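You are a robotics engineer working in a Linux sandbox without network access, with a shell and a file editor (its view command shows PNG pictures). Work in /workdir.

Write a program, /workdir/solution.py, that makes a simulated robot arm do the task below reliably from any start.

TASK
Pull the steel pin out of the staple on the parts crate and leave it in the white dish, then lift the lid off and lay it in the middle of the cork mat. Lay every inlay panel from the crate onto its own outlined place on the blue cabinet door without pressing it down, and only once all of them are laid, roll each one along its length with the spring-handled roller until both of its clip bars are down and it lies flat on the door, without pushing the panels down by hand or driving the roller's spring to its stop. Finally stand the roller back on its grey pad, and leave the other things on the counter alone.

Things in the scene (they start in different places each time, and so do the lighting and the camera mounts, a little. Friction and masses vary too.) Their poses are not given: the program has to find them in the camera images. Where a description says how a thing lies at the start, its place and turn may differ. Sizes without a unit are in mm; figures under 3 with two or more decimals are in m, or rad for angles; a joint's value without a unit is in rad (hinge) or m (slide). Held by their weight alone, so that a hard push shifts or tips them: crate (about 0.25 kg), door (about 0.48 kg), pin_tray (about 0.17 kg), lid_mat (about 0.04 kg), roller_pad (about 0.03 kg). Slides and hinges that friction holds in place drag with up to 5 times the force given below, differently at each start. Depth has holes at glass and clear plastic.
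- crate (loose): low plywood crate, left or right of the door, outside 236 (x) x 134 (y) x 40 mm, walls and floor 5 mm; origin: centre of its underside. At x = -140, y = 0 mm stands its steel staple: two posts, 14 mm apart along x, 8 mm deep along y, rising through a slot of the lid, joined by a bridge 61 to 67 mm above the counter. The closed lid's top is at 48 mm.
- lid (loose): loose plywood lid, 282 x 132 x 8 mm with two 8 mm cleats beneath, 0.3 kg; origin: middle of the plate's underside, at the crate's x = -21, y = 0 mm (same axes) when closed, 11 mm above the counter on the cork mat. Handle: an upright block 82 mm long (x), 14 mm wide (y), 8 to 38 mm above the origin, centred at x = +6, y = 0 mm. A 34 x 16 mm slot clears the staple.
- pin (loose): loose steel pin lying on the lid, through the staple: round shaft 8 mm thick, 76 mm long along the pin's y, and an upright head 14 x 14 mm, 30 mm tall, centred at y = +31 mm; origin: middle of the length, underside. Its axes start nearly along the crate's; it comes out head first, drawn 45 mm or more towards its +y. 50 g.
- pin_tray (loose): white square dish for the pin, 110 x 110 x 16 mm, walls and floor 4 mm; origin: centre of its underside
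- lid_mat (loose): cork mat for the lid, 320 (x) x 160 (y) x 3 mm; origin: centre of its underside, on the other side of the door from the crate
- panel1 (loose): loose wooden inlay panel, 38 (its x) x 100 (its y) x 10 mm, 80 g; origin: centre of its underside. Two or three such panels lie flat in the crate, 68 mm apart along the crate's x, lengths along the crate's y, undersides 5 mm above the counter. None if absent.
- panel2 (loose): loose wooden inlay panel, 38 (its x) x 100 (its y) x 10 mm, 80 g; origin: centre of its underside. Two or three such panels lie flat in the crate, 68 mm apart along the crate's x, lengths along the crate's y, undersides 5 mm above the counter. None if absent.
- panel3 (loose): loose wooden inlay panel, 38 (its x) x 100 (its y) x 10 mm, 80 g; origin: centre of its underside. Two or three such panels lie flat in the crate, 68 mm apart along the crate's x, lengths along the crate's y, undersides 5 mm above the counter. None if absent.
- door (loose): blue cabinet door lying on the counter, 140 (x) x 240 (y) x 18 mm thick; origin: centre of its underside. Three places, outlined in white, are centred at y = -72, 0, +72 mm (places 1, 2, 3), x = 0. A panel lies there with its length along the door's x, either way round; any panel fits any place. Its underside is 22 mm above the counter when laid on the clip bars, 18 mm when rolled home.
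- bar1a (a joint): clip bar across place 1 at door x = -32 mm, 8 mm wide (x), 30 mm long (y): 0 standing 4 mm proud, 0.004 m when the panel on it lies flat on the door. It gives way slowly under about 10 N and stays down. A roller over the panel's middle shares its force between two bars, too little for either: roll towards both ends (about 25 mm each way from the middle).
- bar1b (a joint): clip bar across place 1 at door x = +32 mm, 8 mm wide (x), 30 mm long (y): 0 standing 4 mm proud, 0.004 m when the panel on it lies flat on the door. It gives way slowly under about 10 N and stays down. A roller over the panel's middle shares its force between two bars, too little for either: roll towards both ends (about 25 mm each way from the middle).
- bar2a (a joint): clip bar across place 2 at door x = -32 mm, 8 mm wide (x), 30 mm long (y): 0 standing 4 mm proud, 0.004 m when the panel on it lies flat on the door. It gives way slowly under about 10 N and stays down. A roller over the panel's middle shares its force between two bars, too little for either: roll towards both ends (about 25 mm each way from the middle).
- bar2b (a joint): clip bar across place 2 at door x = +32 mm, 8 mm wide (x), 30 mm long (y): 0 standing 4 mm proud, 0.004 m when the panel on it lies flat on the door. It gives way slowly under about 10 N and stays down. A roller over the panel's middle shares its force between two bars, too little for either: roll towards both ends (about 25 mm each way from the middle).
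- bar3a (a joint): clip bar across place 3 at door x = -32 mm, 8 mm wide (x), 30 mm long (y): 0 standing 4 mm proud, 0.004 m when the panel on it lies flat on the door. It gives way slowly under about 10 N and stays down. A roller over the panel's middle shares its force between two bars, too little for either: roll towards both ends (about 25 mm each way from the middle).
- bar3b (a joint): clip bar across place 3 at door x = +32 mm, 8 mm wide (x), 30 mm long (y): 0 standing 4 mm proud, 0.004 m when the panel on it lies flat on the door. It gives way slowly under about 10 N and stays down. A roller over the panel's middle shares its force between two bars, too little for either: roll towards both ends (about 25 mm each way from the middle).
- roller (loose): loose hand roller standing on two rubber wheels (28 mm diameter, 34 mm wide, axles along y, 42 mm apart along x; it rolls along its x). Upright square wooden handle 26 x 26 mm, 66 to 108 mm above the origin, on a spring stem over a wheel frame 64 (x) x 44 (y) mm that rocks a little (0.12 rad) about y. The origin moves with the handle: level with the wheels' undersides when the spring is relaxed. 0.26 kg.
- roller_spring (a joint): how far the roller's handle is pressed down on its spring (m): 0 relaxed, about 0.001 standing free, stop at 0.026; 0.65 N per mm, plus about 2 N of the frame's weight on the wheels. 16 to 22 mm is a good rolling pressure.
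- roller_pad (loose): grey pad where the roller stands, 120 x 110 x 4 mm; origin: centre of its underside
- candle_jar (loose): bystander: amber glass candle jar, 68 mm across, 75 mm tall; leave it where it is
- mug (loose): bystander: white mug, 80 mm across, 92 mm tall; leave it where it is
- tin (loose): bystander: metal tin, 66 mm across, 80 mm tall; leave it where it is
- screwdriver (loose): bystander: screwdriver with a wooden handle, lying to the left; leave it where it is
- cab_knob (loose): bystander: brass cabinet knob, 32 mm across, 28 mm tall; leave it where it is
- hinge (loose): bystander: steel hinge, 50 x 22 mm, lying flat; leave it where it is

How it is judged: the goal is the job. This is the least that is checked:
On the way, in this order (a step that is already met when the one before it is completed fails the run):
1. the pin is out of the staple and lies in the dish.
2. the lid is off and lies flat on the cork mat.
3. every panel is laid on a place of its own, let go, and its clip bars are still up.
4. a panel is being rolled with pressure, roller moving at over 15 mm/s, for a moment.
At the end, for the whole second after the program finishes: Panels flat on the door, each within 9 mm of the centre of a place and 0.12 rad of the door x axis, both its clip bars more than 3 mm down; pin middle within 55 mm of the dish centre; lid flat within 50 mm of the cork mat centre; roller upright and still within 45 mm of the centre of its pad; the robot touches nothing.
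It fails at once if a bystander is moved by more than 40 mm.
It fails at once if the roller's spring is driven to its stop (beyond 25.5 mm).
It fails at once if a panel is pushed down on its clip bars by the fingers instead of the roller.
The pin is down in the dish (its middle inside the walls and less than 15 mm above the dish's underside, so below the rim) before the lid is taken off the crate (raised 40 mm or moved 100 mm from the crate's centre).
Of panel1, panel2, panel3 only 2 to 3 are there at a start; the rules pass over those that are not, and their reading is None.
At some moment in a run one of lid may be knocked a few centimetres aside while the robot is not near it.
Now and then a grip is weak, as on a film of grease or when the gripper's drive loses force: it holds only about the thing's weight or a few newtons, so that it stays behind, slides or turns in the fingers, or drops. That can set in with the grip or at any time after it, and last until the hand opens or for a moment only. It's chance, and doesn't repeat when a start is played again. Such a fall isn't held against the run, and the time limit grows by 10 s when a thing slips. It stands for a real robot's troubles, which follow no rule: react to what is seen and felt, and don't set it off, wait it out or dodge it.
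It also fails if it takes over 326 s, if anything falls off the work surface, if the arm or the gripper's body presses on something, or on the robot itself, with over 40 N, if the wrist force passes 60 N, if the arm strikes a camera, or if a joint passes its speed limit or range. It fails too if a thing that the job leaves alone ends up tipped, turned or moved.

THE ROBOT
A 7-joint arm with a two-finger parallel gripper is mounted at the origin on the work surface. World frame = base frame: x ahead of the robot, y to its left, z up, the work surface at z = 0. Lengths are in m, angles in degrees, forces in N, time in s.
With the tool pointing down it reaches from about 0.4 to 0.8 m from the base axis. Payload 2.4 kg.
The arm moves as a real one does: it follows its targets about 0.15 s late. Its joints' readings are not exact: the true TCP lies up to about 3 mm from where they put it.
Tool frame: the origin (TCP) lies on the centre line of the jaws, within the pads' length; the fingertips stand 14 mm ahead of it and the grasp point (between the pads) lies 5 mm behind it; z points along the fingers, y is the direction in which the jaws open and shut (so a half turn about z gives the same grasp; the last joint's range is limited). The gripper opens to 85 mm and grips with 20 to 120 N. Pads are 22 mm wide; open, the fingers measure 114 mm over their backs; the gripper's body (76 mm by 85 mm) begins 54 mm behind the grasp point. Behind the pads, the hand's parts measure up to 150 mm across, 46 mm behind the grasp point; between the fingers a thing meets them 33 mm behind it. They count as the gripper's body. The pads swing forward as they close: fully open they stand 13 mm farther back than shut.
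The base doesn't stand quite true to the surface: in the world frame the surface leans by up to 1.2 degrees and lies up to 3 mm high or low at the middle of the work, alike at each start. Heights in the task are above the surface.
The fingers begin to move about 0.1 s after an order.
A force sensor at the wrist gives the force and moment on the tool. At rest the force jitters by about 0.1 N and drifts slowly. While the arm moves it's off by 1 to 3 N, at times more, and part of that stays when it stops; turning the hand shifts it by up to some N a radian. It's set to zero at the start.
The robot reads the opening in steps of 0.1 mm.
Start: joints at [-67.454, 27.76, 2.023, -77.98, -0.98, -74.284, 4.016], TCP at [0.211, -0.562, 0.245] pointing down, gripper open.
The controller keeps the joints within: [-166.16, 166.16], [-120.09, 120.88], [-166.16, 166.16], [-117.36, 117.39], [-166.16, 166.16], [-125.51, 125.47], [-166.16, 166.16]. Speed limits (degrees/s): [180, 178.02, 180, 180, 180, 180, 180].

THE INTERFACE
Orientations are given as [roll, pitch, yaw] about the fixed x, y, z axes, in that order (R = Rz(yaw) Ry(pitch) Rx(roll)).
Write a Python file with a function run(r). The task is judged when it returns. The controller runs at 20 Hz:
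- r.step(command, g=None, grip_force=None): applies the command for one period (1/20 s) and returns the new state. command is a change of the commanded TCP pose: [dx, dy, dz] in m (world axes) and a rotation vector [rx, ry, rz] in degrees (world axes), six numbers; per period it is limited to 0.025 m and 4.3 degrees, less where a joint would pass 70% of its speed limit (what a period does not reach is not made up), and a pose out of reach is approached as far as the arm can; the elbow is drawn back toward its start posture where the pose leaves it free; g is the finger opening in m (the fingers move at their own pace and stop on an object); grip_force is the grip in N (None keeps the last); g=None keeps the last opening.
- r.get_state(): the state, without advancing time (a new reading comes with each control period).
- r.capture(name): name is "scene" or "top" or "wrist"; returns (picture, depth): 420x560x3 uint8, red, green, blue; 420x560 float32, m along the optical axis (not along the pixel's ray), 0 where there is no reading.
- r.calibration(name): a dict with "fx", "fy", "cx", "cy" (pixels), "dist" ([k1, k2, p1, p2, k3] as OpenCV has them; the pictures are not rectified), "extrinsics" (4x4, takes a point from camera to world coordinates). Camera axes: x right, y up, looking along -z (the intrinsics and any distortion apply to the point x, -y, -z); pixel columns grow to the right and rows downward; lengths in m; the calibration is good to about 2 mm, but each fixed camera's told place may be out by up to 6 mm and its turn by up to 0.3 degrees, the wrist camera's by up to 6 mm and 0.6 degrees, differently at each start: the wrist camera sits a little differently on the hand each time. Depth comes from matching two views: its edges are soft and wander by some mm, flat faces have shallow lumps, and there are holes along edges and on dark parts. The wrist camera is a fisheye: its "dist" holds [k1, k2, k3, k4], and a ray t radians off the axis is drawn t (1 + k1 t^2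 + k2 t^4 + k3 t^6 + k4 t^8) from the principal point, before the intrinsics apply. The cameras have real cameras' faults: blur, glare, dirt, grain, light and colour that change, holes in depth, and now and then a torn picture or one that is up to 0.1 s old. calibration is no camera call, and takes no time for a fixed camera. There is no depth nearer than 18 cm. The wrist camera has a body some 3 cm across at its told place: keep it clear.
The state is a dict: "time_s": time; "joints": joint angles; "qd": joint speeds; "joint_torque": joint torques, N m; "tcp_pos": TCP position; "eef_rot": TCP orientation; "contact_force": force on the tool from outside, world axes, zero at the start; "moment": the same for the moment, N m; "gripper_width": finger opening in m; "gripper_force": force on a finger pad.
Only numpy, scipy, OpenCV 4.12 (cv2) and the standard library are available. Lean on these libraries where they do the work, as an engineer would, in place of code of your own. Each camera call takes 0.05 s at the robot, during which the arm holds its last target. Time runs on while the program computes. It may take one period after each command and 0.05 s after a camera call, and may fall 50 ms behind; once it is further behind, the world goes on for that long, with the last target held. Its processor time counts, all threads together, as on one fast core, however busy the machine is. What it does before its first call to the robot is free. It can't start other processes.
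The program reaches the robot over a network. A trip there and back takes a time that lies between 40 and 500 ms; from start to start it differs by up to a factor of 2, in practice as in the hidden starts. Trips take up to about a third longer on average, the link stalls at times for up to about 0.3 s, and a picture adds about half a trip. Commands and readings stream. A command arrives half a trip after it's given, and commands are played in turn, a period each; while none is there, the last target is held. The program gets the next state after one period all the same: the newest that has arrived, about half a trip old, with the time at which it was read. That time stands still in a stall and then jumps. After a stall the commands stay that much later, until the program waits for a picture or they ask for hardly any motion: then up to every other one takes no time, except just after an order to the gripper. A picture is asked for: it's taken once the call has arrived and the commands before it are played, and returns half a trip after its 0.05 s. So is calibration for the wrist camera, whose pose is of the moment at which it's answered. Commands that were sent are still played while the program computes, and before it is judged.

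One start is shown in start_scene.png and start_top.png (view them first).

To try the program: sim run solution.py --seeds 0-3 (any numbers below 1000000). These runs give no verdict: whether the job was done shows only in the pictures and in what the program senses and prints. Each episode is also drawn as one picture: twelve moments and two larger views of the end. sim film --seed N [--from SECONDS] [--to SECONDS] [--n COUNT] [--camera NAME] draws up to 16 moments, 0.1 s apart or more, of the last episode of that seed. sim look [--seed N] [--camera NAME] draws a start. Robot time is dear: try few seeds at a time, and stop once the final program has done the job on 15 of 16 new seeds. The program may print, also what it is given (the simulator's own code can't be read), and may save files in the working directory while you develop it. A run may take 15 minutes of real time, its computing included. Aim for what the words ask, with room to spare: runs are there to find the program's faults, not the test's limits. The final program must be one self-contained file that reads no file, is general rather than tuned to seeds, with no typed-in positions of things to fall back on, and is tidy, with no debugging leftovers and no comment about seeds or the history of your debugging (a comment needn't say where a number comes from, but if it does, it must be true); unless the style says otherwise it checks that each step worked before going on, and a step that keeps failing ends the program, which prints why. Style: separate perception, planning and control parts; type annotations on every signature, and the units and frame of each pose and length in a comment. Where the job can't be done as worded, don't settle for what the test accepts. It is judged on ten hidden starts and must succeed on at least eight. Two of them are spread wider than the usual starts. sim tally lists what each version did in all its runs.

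```bash
cd /workdir; ls -la; sim --help; nproc; python3 -V
```

View /workdir/start_scene.png

View /workdir/start_top.png

```text
total 604
drwxr-xr-x  3 agent agent   4096 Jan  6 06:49 .
drwxr-xr-x 23 root  root    4096 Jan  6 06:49 ..
drwxr-xr-x  2 agent agent   4096 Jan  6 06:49 pics
-rw-r--r--  1 agent agent 333812 Jan  1  1970 start_scene.png
-rw-r--r--  1 agent agent 269462 Jan  1  1970 start_top.png
usage: sim [-h] {run,look,film,tally} ...

positional arguments:
  {run,look,film,tally}

options:
  -h, --help            show this help message and exit
4
Python 3.13.15
```

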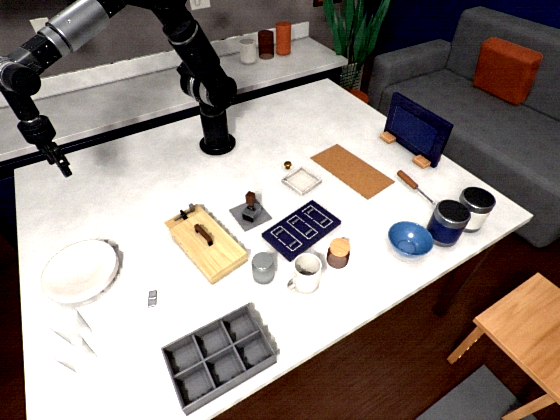

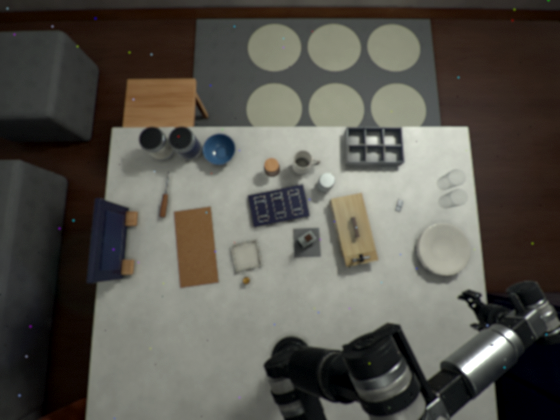

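```bash
cd /workdir; for c in run look film tally; do sim $c --help; done; ls pics; python3 -c "import scipy,cv2,numpy;print(scipy.__version__,cv2.__version__,numpy.__version__)"; pip list 2>/dev/null
```

```text
usage: sim run [-h] [--seeds SEEDS] [--film] program

positional arguments:
  program

options:
  -h, --help     show this help message and exit
  --seeds SEEDS
  --film
usage: sim look [-h] [--seed SEED] [--camera CAMERA]

options:
  -h, --help       show this help message and exit
  --seed SEED
  --camera CAMERA
usage: sim film [-h] [--seed SEED] [--from START] [--to STOP] [--n N]
                [--camera CAMERA]

options:
  -h, --help       show this help message and exit
  --seed SEED
  --from START
  --to STOP
  --n N
  --camera CAMERA
usage: sim tally [-h] [program]

positional arguments:
  program

options:
  -h, --help  show this help message and exit
1.16.1 4.12.0 2.3.5
```

```bash
cd /workdir; for s in 0 1 2 3 4 5; do sim look --seed $s --camera top; sim look --seed $s --camera scene; done; sim look --seed 0 --camera wrist; ls pics
```

```text
picture: /workdir/pics/look_1.png
picture: /workdir/pics/look_2.png
picture: /workdir/pics/look_3.png
picture: /workdir/pics/look_4.png
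picture: /workdir/pics/look_5.png
picture: /workdir/pics/look_6.png
picture: /workdir/pics/look_7.png
picture: /workdir/pics/look_8.png
picture: /workdir/pics/look_9.png
picture: /workdir/pics/look_10.png
picture: /workdir/pics/look_11.png
picture: /workdir/pics/look_12.png
picture: /workdir/pics/look_13.png
look_1.png
look_10.png
look_11.png
look_12.png
look_13.png
look_2.png
look_3.png
look_4.png
look_5.png
look_6.png
look_7.png
look_8.png
look_9.png
```

```bash
cd /workdir; python3 -c "
import cv2,numpy as np
im=[cv2.imread(f'pics/look_{i}.png') for i in range(1,14)]
print(im[0].shape)
cv2.imwrite('a.png',np.vstack([np.hstack(im[0:6:2]),np.hstack(im[6:12:2])]))
cv2.imwrite('b.png',np.vstack([np.hstack(im[1:6:2]),np.hstack(im[7:12:2])]))
"
```

View /workdir/a.png

View /workdir/b.png

View /workdir/pics/look_13.png

```text
(420, 560, 3)
```

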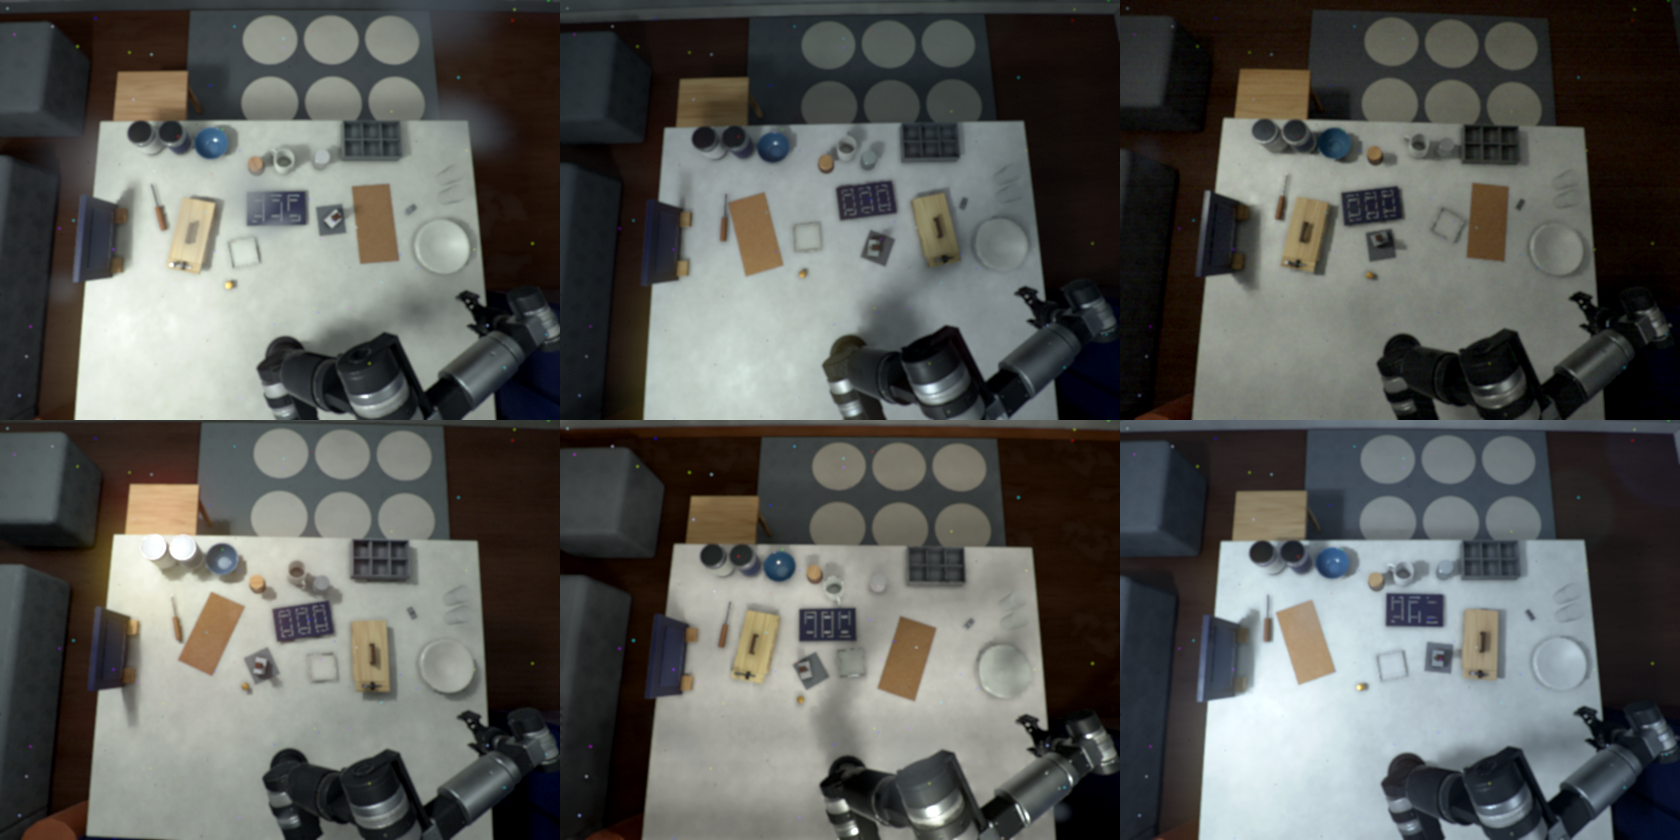

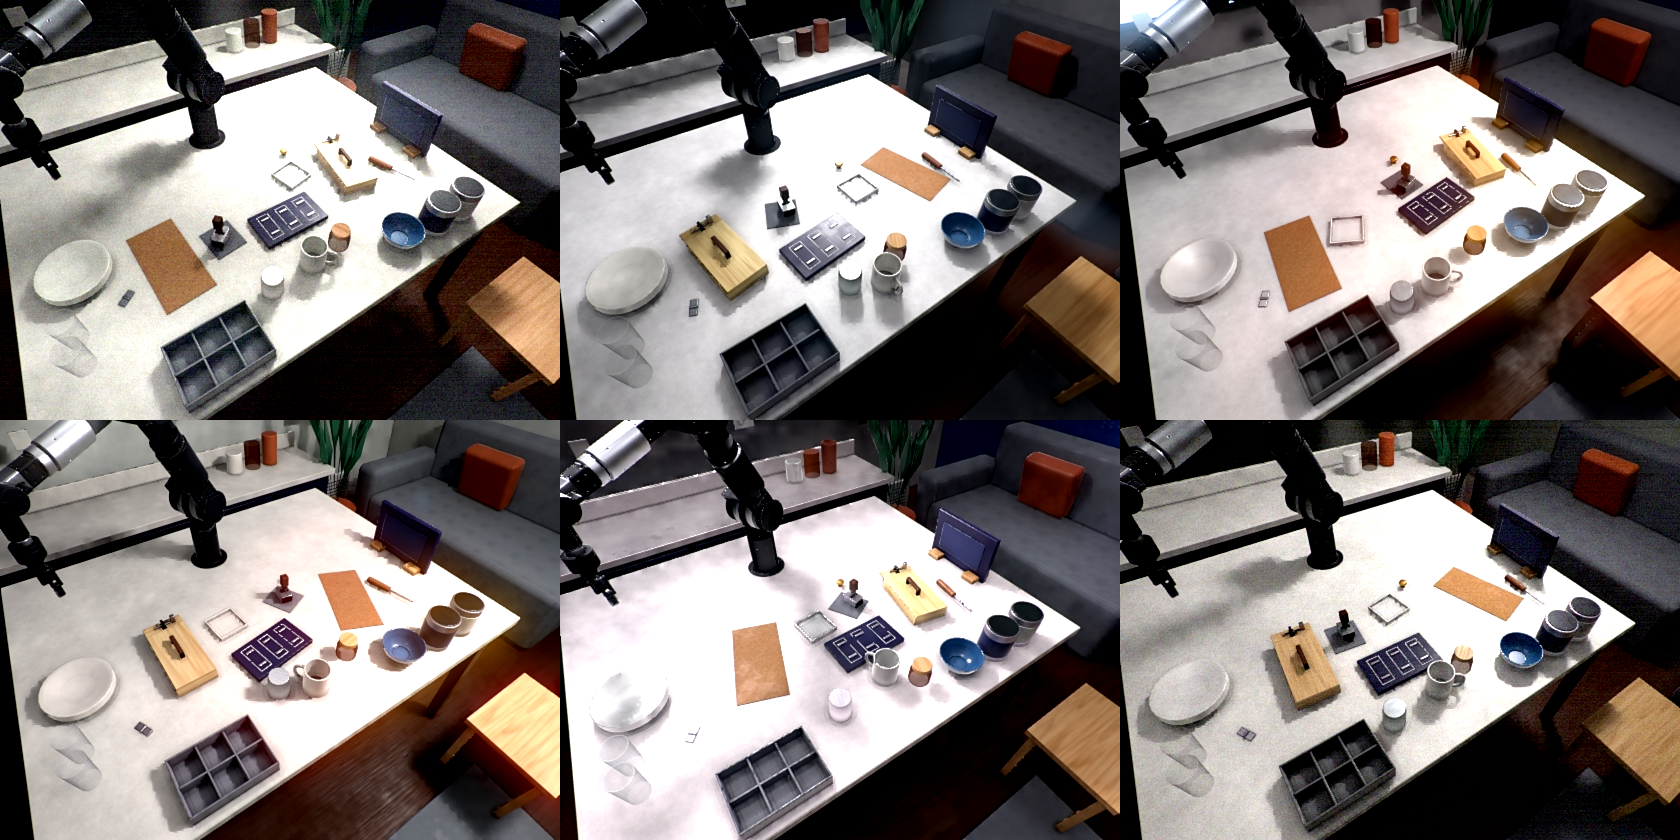

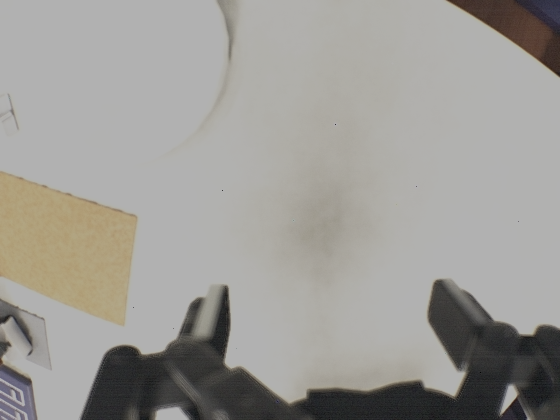

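```bash
cd /workdir; mkdir -p data; cat > probe.py <<'E'
import numpy as np, pickle, time
from scipy.spatial.transform import Rotation as Rot
np.set_printoptions(precision=4,suppress=True,linewidth=150)
def run(r):
    s=r.get_state(); print(s)
    out=[]
    def cap(n,tag):
        t0=r.get_state()['time_s']
        im,d=r.capture(n); c=r.calibration(n); s=r.get_state()
        out.append(dict(name=n,tag=tag,im=im,d=d,c=c,s=s)); print(n,tag,t0,s['time_s'])
    for n in('top','scene','wrist'):
        cap(n,'start'); print(out[-1]['c'])
    P=np.array(s['tcp_pos'],float); R=Rot.from_euler('xyz',s['eef_rot'],degrees=True)
    log=[]
    def go(p,yaw,v=0.25):
        nonlocal P,R
        R1=Rot.from_euler('xyz',[180,0,yaw],degrees=True)
        rv=(R1*R.inv()).as_rotvec(degrees=True); dp=np.array(p)-P
        n=int(max(np.linalg.norm(dp)/v*20*1.5,np.linalg.norm(rv)/2.5*1.5,4))
        u=np.linspace(0,1,n+1); u=np.diff(3*u*u-2*u**3)
        for k in u: log.append(r.step(list(dp*k)+list(rv*k)))
        P=np.array(p,float);R=R1
        for k in range(14): log.append(r.step([0]*6))
        s=log[-1]; print(p,yaw,s['tcp_pos'],s['eef_rot'],s['joints'],s['contact_force'])
    yaw0=s['eef_rot'][2]
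    print(yaw0)
    go([0.45,-0.28,0.25],yaw0);cap('wrist','a')
    go([0.45,0.0,0.25],yaw0);cap('wrist','b')
    go([0.45,0.28,0.25],yaw0);cap('wrist','c')
    go([0.45,0.0,0.16],yaw0);cap('wrist','d')
    go([0.45,0.0,0.16],yaw0+90);cap('wrist','e')
    go([0.45,0.0,0.16],yaw0-90);cap('wrist','f')
    pickle.dump((out,log),open('data/probe.pkl','wb'))
E
time sim run probe.py --seeds 0
```

```text
seed 0: ran (22.68 s)
  peaks (forces smoothed over 0.04 s; joint_speed as a share of its limit): {'wrist_N': 0.62, 'joint_speed': 0.26}
  printed:
    {'time_s': 0.0, 'joints': array([-67.4564,  27.8184,   2.0261, -78.0288,  -0.9749, -74.2841,   4.0166]), 'qd': array([-0.1668, -0.0699, -0.1282, -0.0377,  0.0672,  0.2621,  0.0238]), 'joint_torque': array([  0.4769, -35.1281,  -1.3009,  14.2264,  -0.5881,  -0.0014,   0.0346]), 'tcp_pos': array([ 0.2111, -0.5612,  0.2443]), 'eef_rot': array([179.9995,   0.1146, -69.3801]), 'contact_force': array([0., 0., 0.]), 'moment': array([-0.0042, -0.0027, -0.0064]), 'gripper_force': 0.0, 'gripper_width': 0.085396}
    top start 0.0 0.1083
    {'fx': 292.25, 'fy': 292.25, 'cx': 284.25, 'cy': 210.75, 'dist': array([-0.0207,  0.    ,  0.    ,  0.    ,  0.    ]), 'extrinsics': array([[-0.0073,  0.9913, -0.1313,  0.4146],
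           [-0.9999, -0.006 ,  0.0096,  0.0139],
           [ 0.0088,  0.1314,  0.9913,  1.1911],
           [ 0.    ,  0.    ,  0.    ,  1.    ]])}
    scene start 0.1083 0.2417
    {'fx': 342.4925, 'fy': 342.09875, 'cx': 279.115, 'cy': 208.65125, 'dist': array([-0.0547,  0.0615,  0.0004,  0.0008, -0.0205]), 'extrinsics': array([[ 0.544 , -0.6149,  0.5709,  1.2046],
           [ 0.839 ,  0.4064, -0.3617, -0.3955],
           [-0.0096,  0.6758,  0.737 ,  0.8982],
           [ 0.    ,  0.    ,  0.    ,  1.    ]])}
    wrist start 0.2417 0.4333
    {'fx': 366.8875, 'fy': 366.625, 'cx': 279.5, 'cy': 209.5, 'dist': array([-0.012,  0.   ,  0.   ,  0.   ]), 'extrinsics': array([[-0.9362,  0.3351,  0.1062,  0.2571],
           [-0.3515, -0.8921, -0.284 , -0.6267],
           [-0.0004, -0.3032,  0.9529,  0.3731],
           [ 0.    ,  0.    ,  0.    ,  1.    ]])}
    -69.38006353599229
    [0.45, -0.28, 0.25] -69.38006353599229 [ 0.45   -0.2805  0.251 ] [179.9872  -0.119  -69.4025] [-31.682   18.2923   4.5109 -90.7734  -1.5911 -70.9141  42.5575] [ 0.0472  0.0736 -0.1473]
    wrist a 3.3333 3.5417
    [0.45, 0.0, 0.25] -69.38006353599229 [ 0.45   -0.0007  0.2509] [179.9864  -0.1321 -69.4088] [  -0.3929    8.3098    5.3516 -103.5046   -0.9728  -68.2015   74.7074] [-0.1362 -0.0247 -0.0846]
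    wrist b 5.8917 6.1
    [0.45, 0.28, 0.25] -69.38006353599229 [0.4502 0.2794 0.251 ] [-179.9916   -0.1234  -69.4031] [ 28.6912  17.587    8.8495 -91.6719  -2.9458 -70.9882 107.5329] [-0.191   0.0392  0.0695]
    wrist c 8.4667 8.675
    [0.45, 0.0, 0.16] -69.38006353599229 [ 0.4502 -0.      0.161 ] [-179.9865   -0.106   -69.3399] [   9.9374   16.3825   -6.4961 -108.2468    2.1021  -55.4444   71.8864] [-0.1187  0.0365  0.0042]
    wrist d 11.125 11.3583
    [0.45, 0.0, 0.16] 20.619936464007708 [ 0.4502 -0.0003  0.161 ] [179.983   -0.1407  20.6338] [   3.6852   14.8414    0.7333 -109.8191   -0.2007  -55.201   -16.0907] [-4.3655 -2.9565 -0.1746]
    wrist e 14.7583 14.9667
    [0.45, 0.0, 0.16] -159.3800635359923 [ 0.4501 -0.0004  0.161 ] [ 179.9918   -0.1136 -159.3908] [  24.6182   21.6178  -24.837  -104.3163   10.6618  -56.4756  154.8088] [ 2.9693 -4.1892 -0.0365]
    wrist f 21.0583 21.3583
seed 0 drawn, picture: /workdir/pics/film_1_0.png
1 run

real	1m5.071s
user	0m0.052s
sys	0m0.022s
```

```bash
cd /workdir; cat > v.py <<'E'
import pickle,cv2,numpy as np
from scipy.spatial.transform import Rotation as Rot
np.set_printoptions(precision=4,suppress=True,linewidth=150)
out,log=pickle.load(open('data/probe.pkl','rb'))
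ims=[];ds=[]
for o in out:
    ims.append(o['im'][...,::-1])
    d=o['d']; m=d[d>0]
    lo,hi=np.percentile(m,[2,80]); 
    v=cv2.applyColorMap(np.clip((d-lo)/(hi-lo)*255,0,255).astype('uint8'),cv2.COLORMAP_JET); v[d==0]=0; ds.append(v)
    if o['name']=='wrist':
        T=np.eye(4);T[:3,:3]=Rot.from_euler('xyz',o['s']['eef_rot'],degrees=True).as_matrix();T[:3,3]=o['s']['tcp_pos']
        print((np.linalg.inv(T)@o['c']['extrinsics'])[:3].ravel())
g=lambda a:np.vstack([np.hstack(a[i:i+3]) for i in (0,3,6)])
cv2.imwrite('a.png',g(ims));cv2.imwrite('b.png',g(ds))
for l in log[:70]:print(l['time_s'],l['tcp_pos'],l['contact_force'])
E
python3 v.py
```

View /workdir/a.png

View /workdir/b.png

View /workdir/pics/film_1_0.png

```text
[-0.0007  0.9535  0.3013  0.0772  1.      0.0006  0.0006 -0.02    0.0004  0.3013 -0.9535 -0.1289]
[-0.0007  0.9535  0.3013  0.0772  1.      0.0006  0.0006 -0.02    0.0004  0.3013 -0.9535 -0.1289]
[-0.0007  0.9535  0.3013  0.0772  1.      0.0006  0.0006 -0.02    0.0005  0.3013 -0.9535 -0.1289]
[-0.0007  0.9535  0.3013  0.0772  1.      0.0006  0.0006 -0.02    0.0004  0.3013 -0.9535 -0.1289]
[-0.0007  0.9535  0.3013  0.0772  1.      0.0006  0.0006 -0.02    0.0004  0.3013 -0.9535 -0.1289]
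[-0.0007  0.9535  0.3013  0.0772  1.      0.0006  0.0006 -0.02    0.0004  0.3013 -0.9535 -0.1289]
[-0.0007  0.9535  0.3013  0.0772  1.      0.0006  0.0006 -0.02    0.0004  0.3013 -0.9535 -0.1289]
0.4833 [ 0.2111 -0.5612  0.2443] [ 0.0208 -0.1095 -0.1088]
0.525 [ 0.2111 -0.5612  0.2443] [-0.0184 -0.018  -0.0737]
0.5833 [ 0.2111 -0.5612  0.2443] [-0.0429  0.0447 -0.107 ]
0.6333 [ 0.2112 -0.5612  0.2443] [-0.2471 -0.0548 -0.1141]
0.675 [ 0.2114 -0.5609  0.2443] [-0.4856 -0.2327  0.1595]
0.7167 [ 0.2121 -0.5601  0.2444] [-0.5751 -0.377  -0.1345]
0.775 [ 0.2139 -0.5581  0.2444] [-0.9014 -0.1406  0.1199]
0.8333 [ 0.2166 -0.5549  0.2446] [-0.9002 -0.4279  0.2058]
0.8667 [ 0.2186 -0.5527  0.2447] [-0.4397 -0.6348 -0.3544]
0.9333 [ 0.2233 -0.5473  0.2451] [-0.4118 -0.4558 -0.8011]
0.9833 [ 0.2275 -0.5425  0.2454] [-0.5348 -0.4383 -0.5764]
1.025 [ 0.2314 -0.538   0.2456] [ 0.7239  0.2671 -0.0769]
1.0833 [ 0.2372 -0.5312  0.2459] [-0.4737  0.3451  0.1519]
1.1333 [ 0.2426 -0.5248  0.2461] [ 0.0519  0.2903 -0.3393]
1.175 [ 0.2475 -0.5191  0.2462] [-0.1512 -0.5561 -0.0209]
1.2333 [ 0.2545 -0.5107  0.2465] [-0.1585 -0.0166 -0.2801]
1.275 [ 0.2598 -0.5044  0.2466] [-0.5913 -0.1811  0.0981]
1.3333 [ 0.2673 -0.4952  0.2469] [-0.9804  0.0663 -0.3054]
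1.3833 [ 0.2741 -0.4869  0.2471] [ 0.0939  0.8695 -0.1412]
1.4333 [ 0.2814 -0.4783  0.2473] [-0.0172 -0.6807 -0.275 ]
1.475 [ 0.2878 -0.4708  0.2475] [-0.237   0.0978  0.0436]
1.5333 [ 0.297  -0.4601  0.2477] [-0.8133  0.3972 -0.3836]
1.5833 [ 0.305  -0.4507  0.2479] [-0.1366  0.5488  0.2107]
1.6333 [ 0.3131 -0.4412  0.248 ] [0.1341 0.0172 0.6237]
1.6833 [ 0.3212 -0.4317  0.2482] [-0.441  -0.0671 -0.2603]
1.7333 [ 0.3293 -0.4222  0.2484] [ 0.5353  0.5517 -0.2066]
1.775 [ 0.336  -0.4142  0.2486] [-0.3751  0.7515 -0.4208]
1.8333 [ 0.3454 -0.4031  0.2488] [-0.1246  0.2679 -0.0886]
1.8833 [ 0.3534 -0.3937  0.249 ] [ 0.2572 -0.0858 -0.385 ]
1.9333 [ 0.3613 -0.3844  0.2492] [0.678  0.1967 0.2228]
1.9833 [ 0.3691 -0.3752  0.2494] [ 0.0088 -0.1459 -0.065 ]
2.0333 [ 0.3767 -0.3662  0.2496] [0.6587 0.488  0.004 ]
2.0833 [ 0.3842 -0.3574  0.2498] [-0.2691  0.0347 -0.1551]
2.1333 [ 0.3913 -0.3489  0.2499] [-0.3083  0.3409  0.1572]
2.1833 [ 0.3982 -0.3409  0.2501] [-0.5743  0.4064 -0.333 ]
2.2333 [ 0.4045 -0.3335  0.2502] [-0.2701  0.4834  0.0956]
2.2833 [ 0.4106 -0.3264  0.2503] [0.3804 0.8677 0.2502]
2.325 [ 0.4154 -0.3206  0.2503] [0.1239 0.6132 0.1295]
2.3833 [ 0.4217 -0.3127  0.2503] [-0.375  -0.1241 -0.6196]
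2.4333 [ 0.4266 -0.3064  0.2504] [ 0.1382  0.4353 -0.6146]
2.4833 [ 0.4311 -0.3008  0.2508] [-0.288   0.0901 -0.4483]
2.5333 [ 0.4355 -0.2959  0.2511] [-1.1328  0.1361  0.2219]
2.5833 [ 0.4395 -0.2917  0.2513] [0.1261 0.3156 0.1237]
2.6167 [ 0.4418 -0.2893  0.2513] [ 0.1657  0.2444 -0.1697]
2.6833 [ 0.4454 -0.2853  0.2512] [-0.025   0.2784 -0.4352]
2.7333 [ 0.4475 -0.283   0.2511] [ 0.2448  0.4605 -0.7021]
2.7833 [ 0.4491 -0.2812  0.251 ] [ 0.4553  0.3787 -0.711 ]
2.825 [ 0.45   -0.2803  0.2509] [ 0.0445  0.41   -0.03  ]
2.8833 [ 0.4503 -0.28    0.2509] [-0.0456  0.0029 -0.0991]
2.925 [ 0.4502 -0.2803  0.2509] [ 0.194  -0.0189 -0.2066]
2.975 [ 0.4499 -0.2807  0.251 ] [-0.1011 -0.1304 -0.0358]
3.0333 [ 0.4498 -0.2808  0.251 ] [ 0.014  -0.0638 -0.1332]
3.0833 [ 0.4498 -0.2808  0.251 ] [ 0.0824  0.0895 -0.1985]
3.1333 [ 0.4498 -0.2808  0.251 ] [-0.0093  0.1268 -0.2666]
3.175 [ 0.4499 -0.2807  0.251 ] [ 0.0121  0.05   -0.2888]
3.2333 [ 0.4499 -0.2807  0.251 ] [ 0.0572 -0.0281 -0.3221]
3.275 [ 0.45   -0.2806  0.251 ] [ 0.0583  0.1226 -0.1605]
3.3333 [ 0.45   -0.2805  0.251 ] [ 0.0472  0.0736 -0.1473]
3.5917 [ 0.4501 -0.2804  0.251 ] [-0.1156  0.1535 -0.1227]
3.625 [ 0.4501 -0.2804  0.2509] [-0.092   0.0424 -0.2122]
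3.6917 [ 0.4501 -0.2803  0.2509] [-0.0986 -0.083  -0.1537]
3.7417 [ 0.4503 -0.2799  0.251 ] [-0.307  -0.2406 -0.2227]
3.7833 [ 0.4506 -0.2791  0.251 ] [ 0.0341 -0.6547  0.0745]
3.825 [ 0.4506 -0.2776  0.2509] [ 0.3389 -0.6376  0.0147]
3.8833 [ 0.4504 -0.2741  0.2506] [ 0.2504 -0.6462 -0.1948]
3.9417 [ 0.4503 -0.2688  0.2504] [-0.461  -0.1012 -0.7459]
3.9917 [ 0.4502 -0.2629  0.2504] [-0.3228  0.1639  0.3033]
4.0417 [ 0.4501 -0.2559  0.2506] [-0.1781 -0.3694  0.2849]
4.0833 [ 0.4502 -0.2493  0.2507] [ 0.2001 -0.9344  0.0101]
4.1417 [ 0.4501 -0.2393  0.2509] [-0.0133 -1.0812 -0.3736]
```

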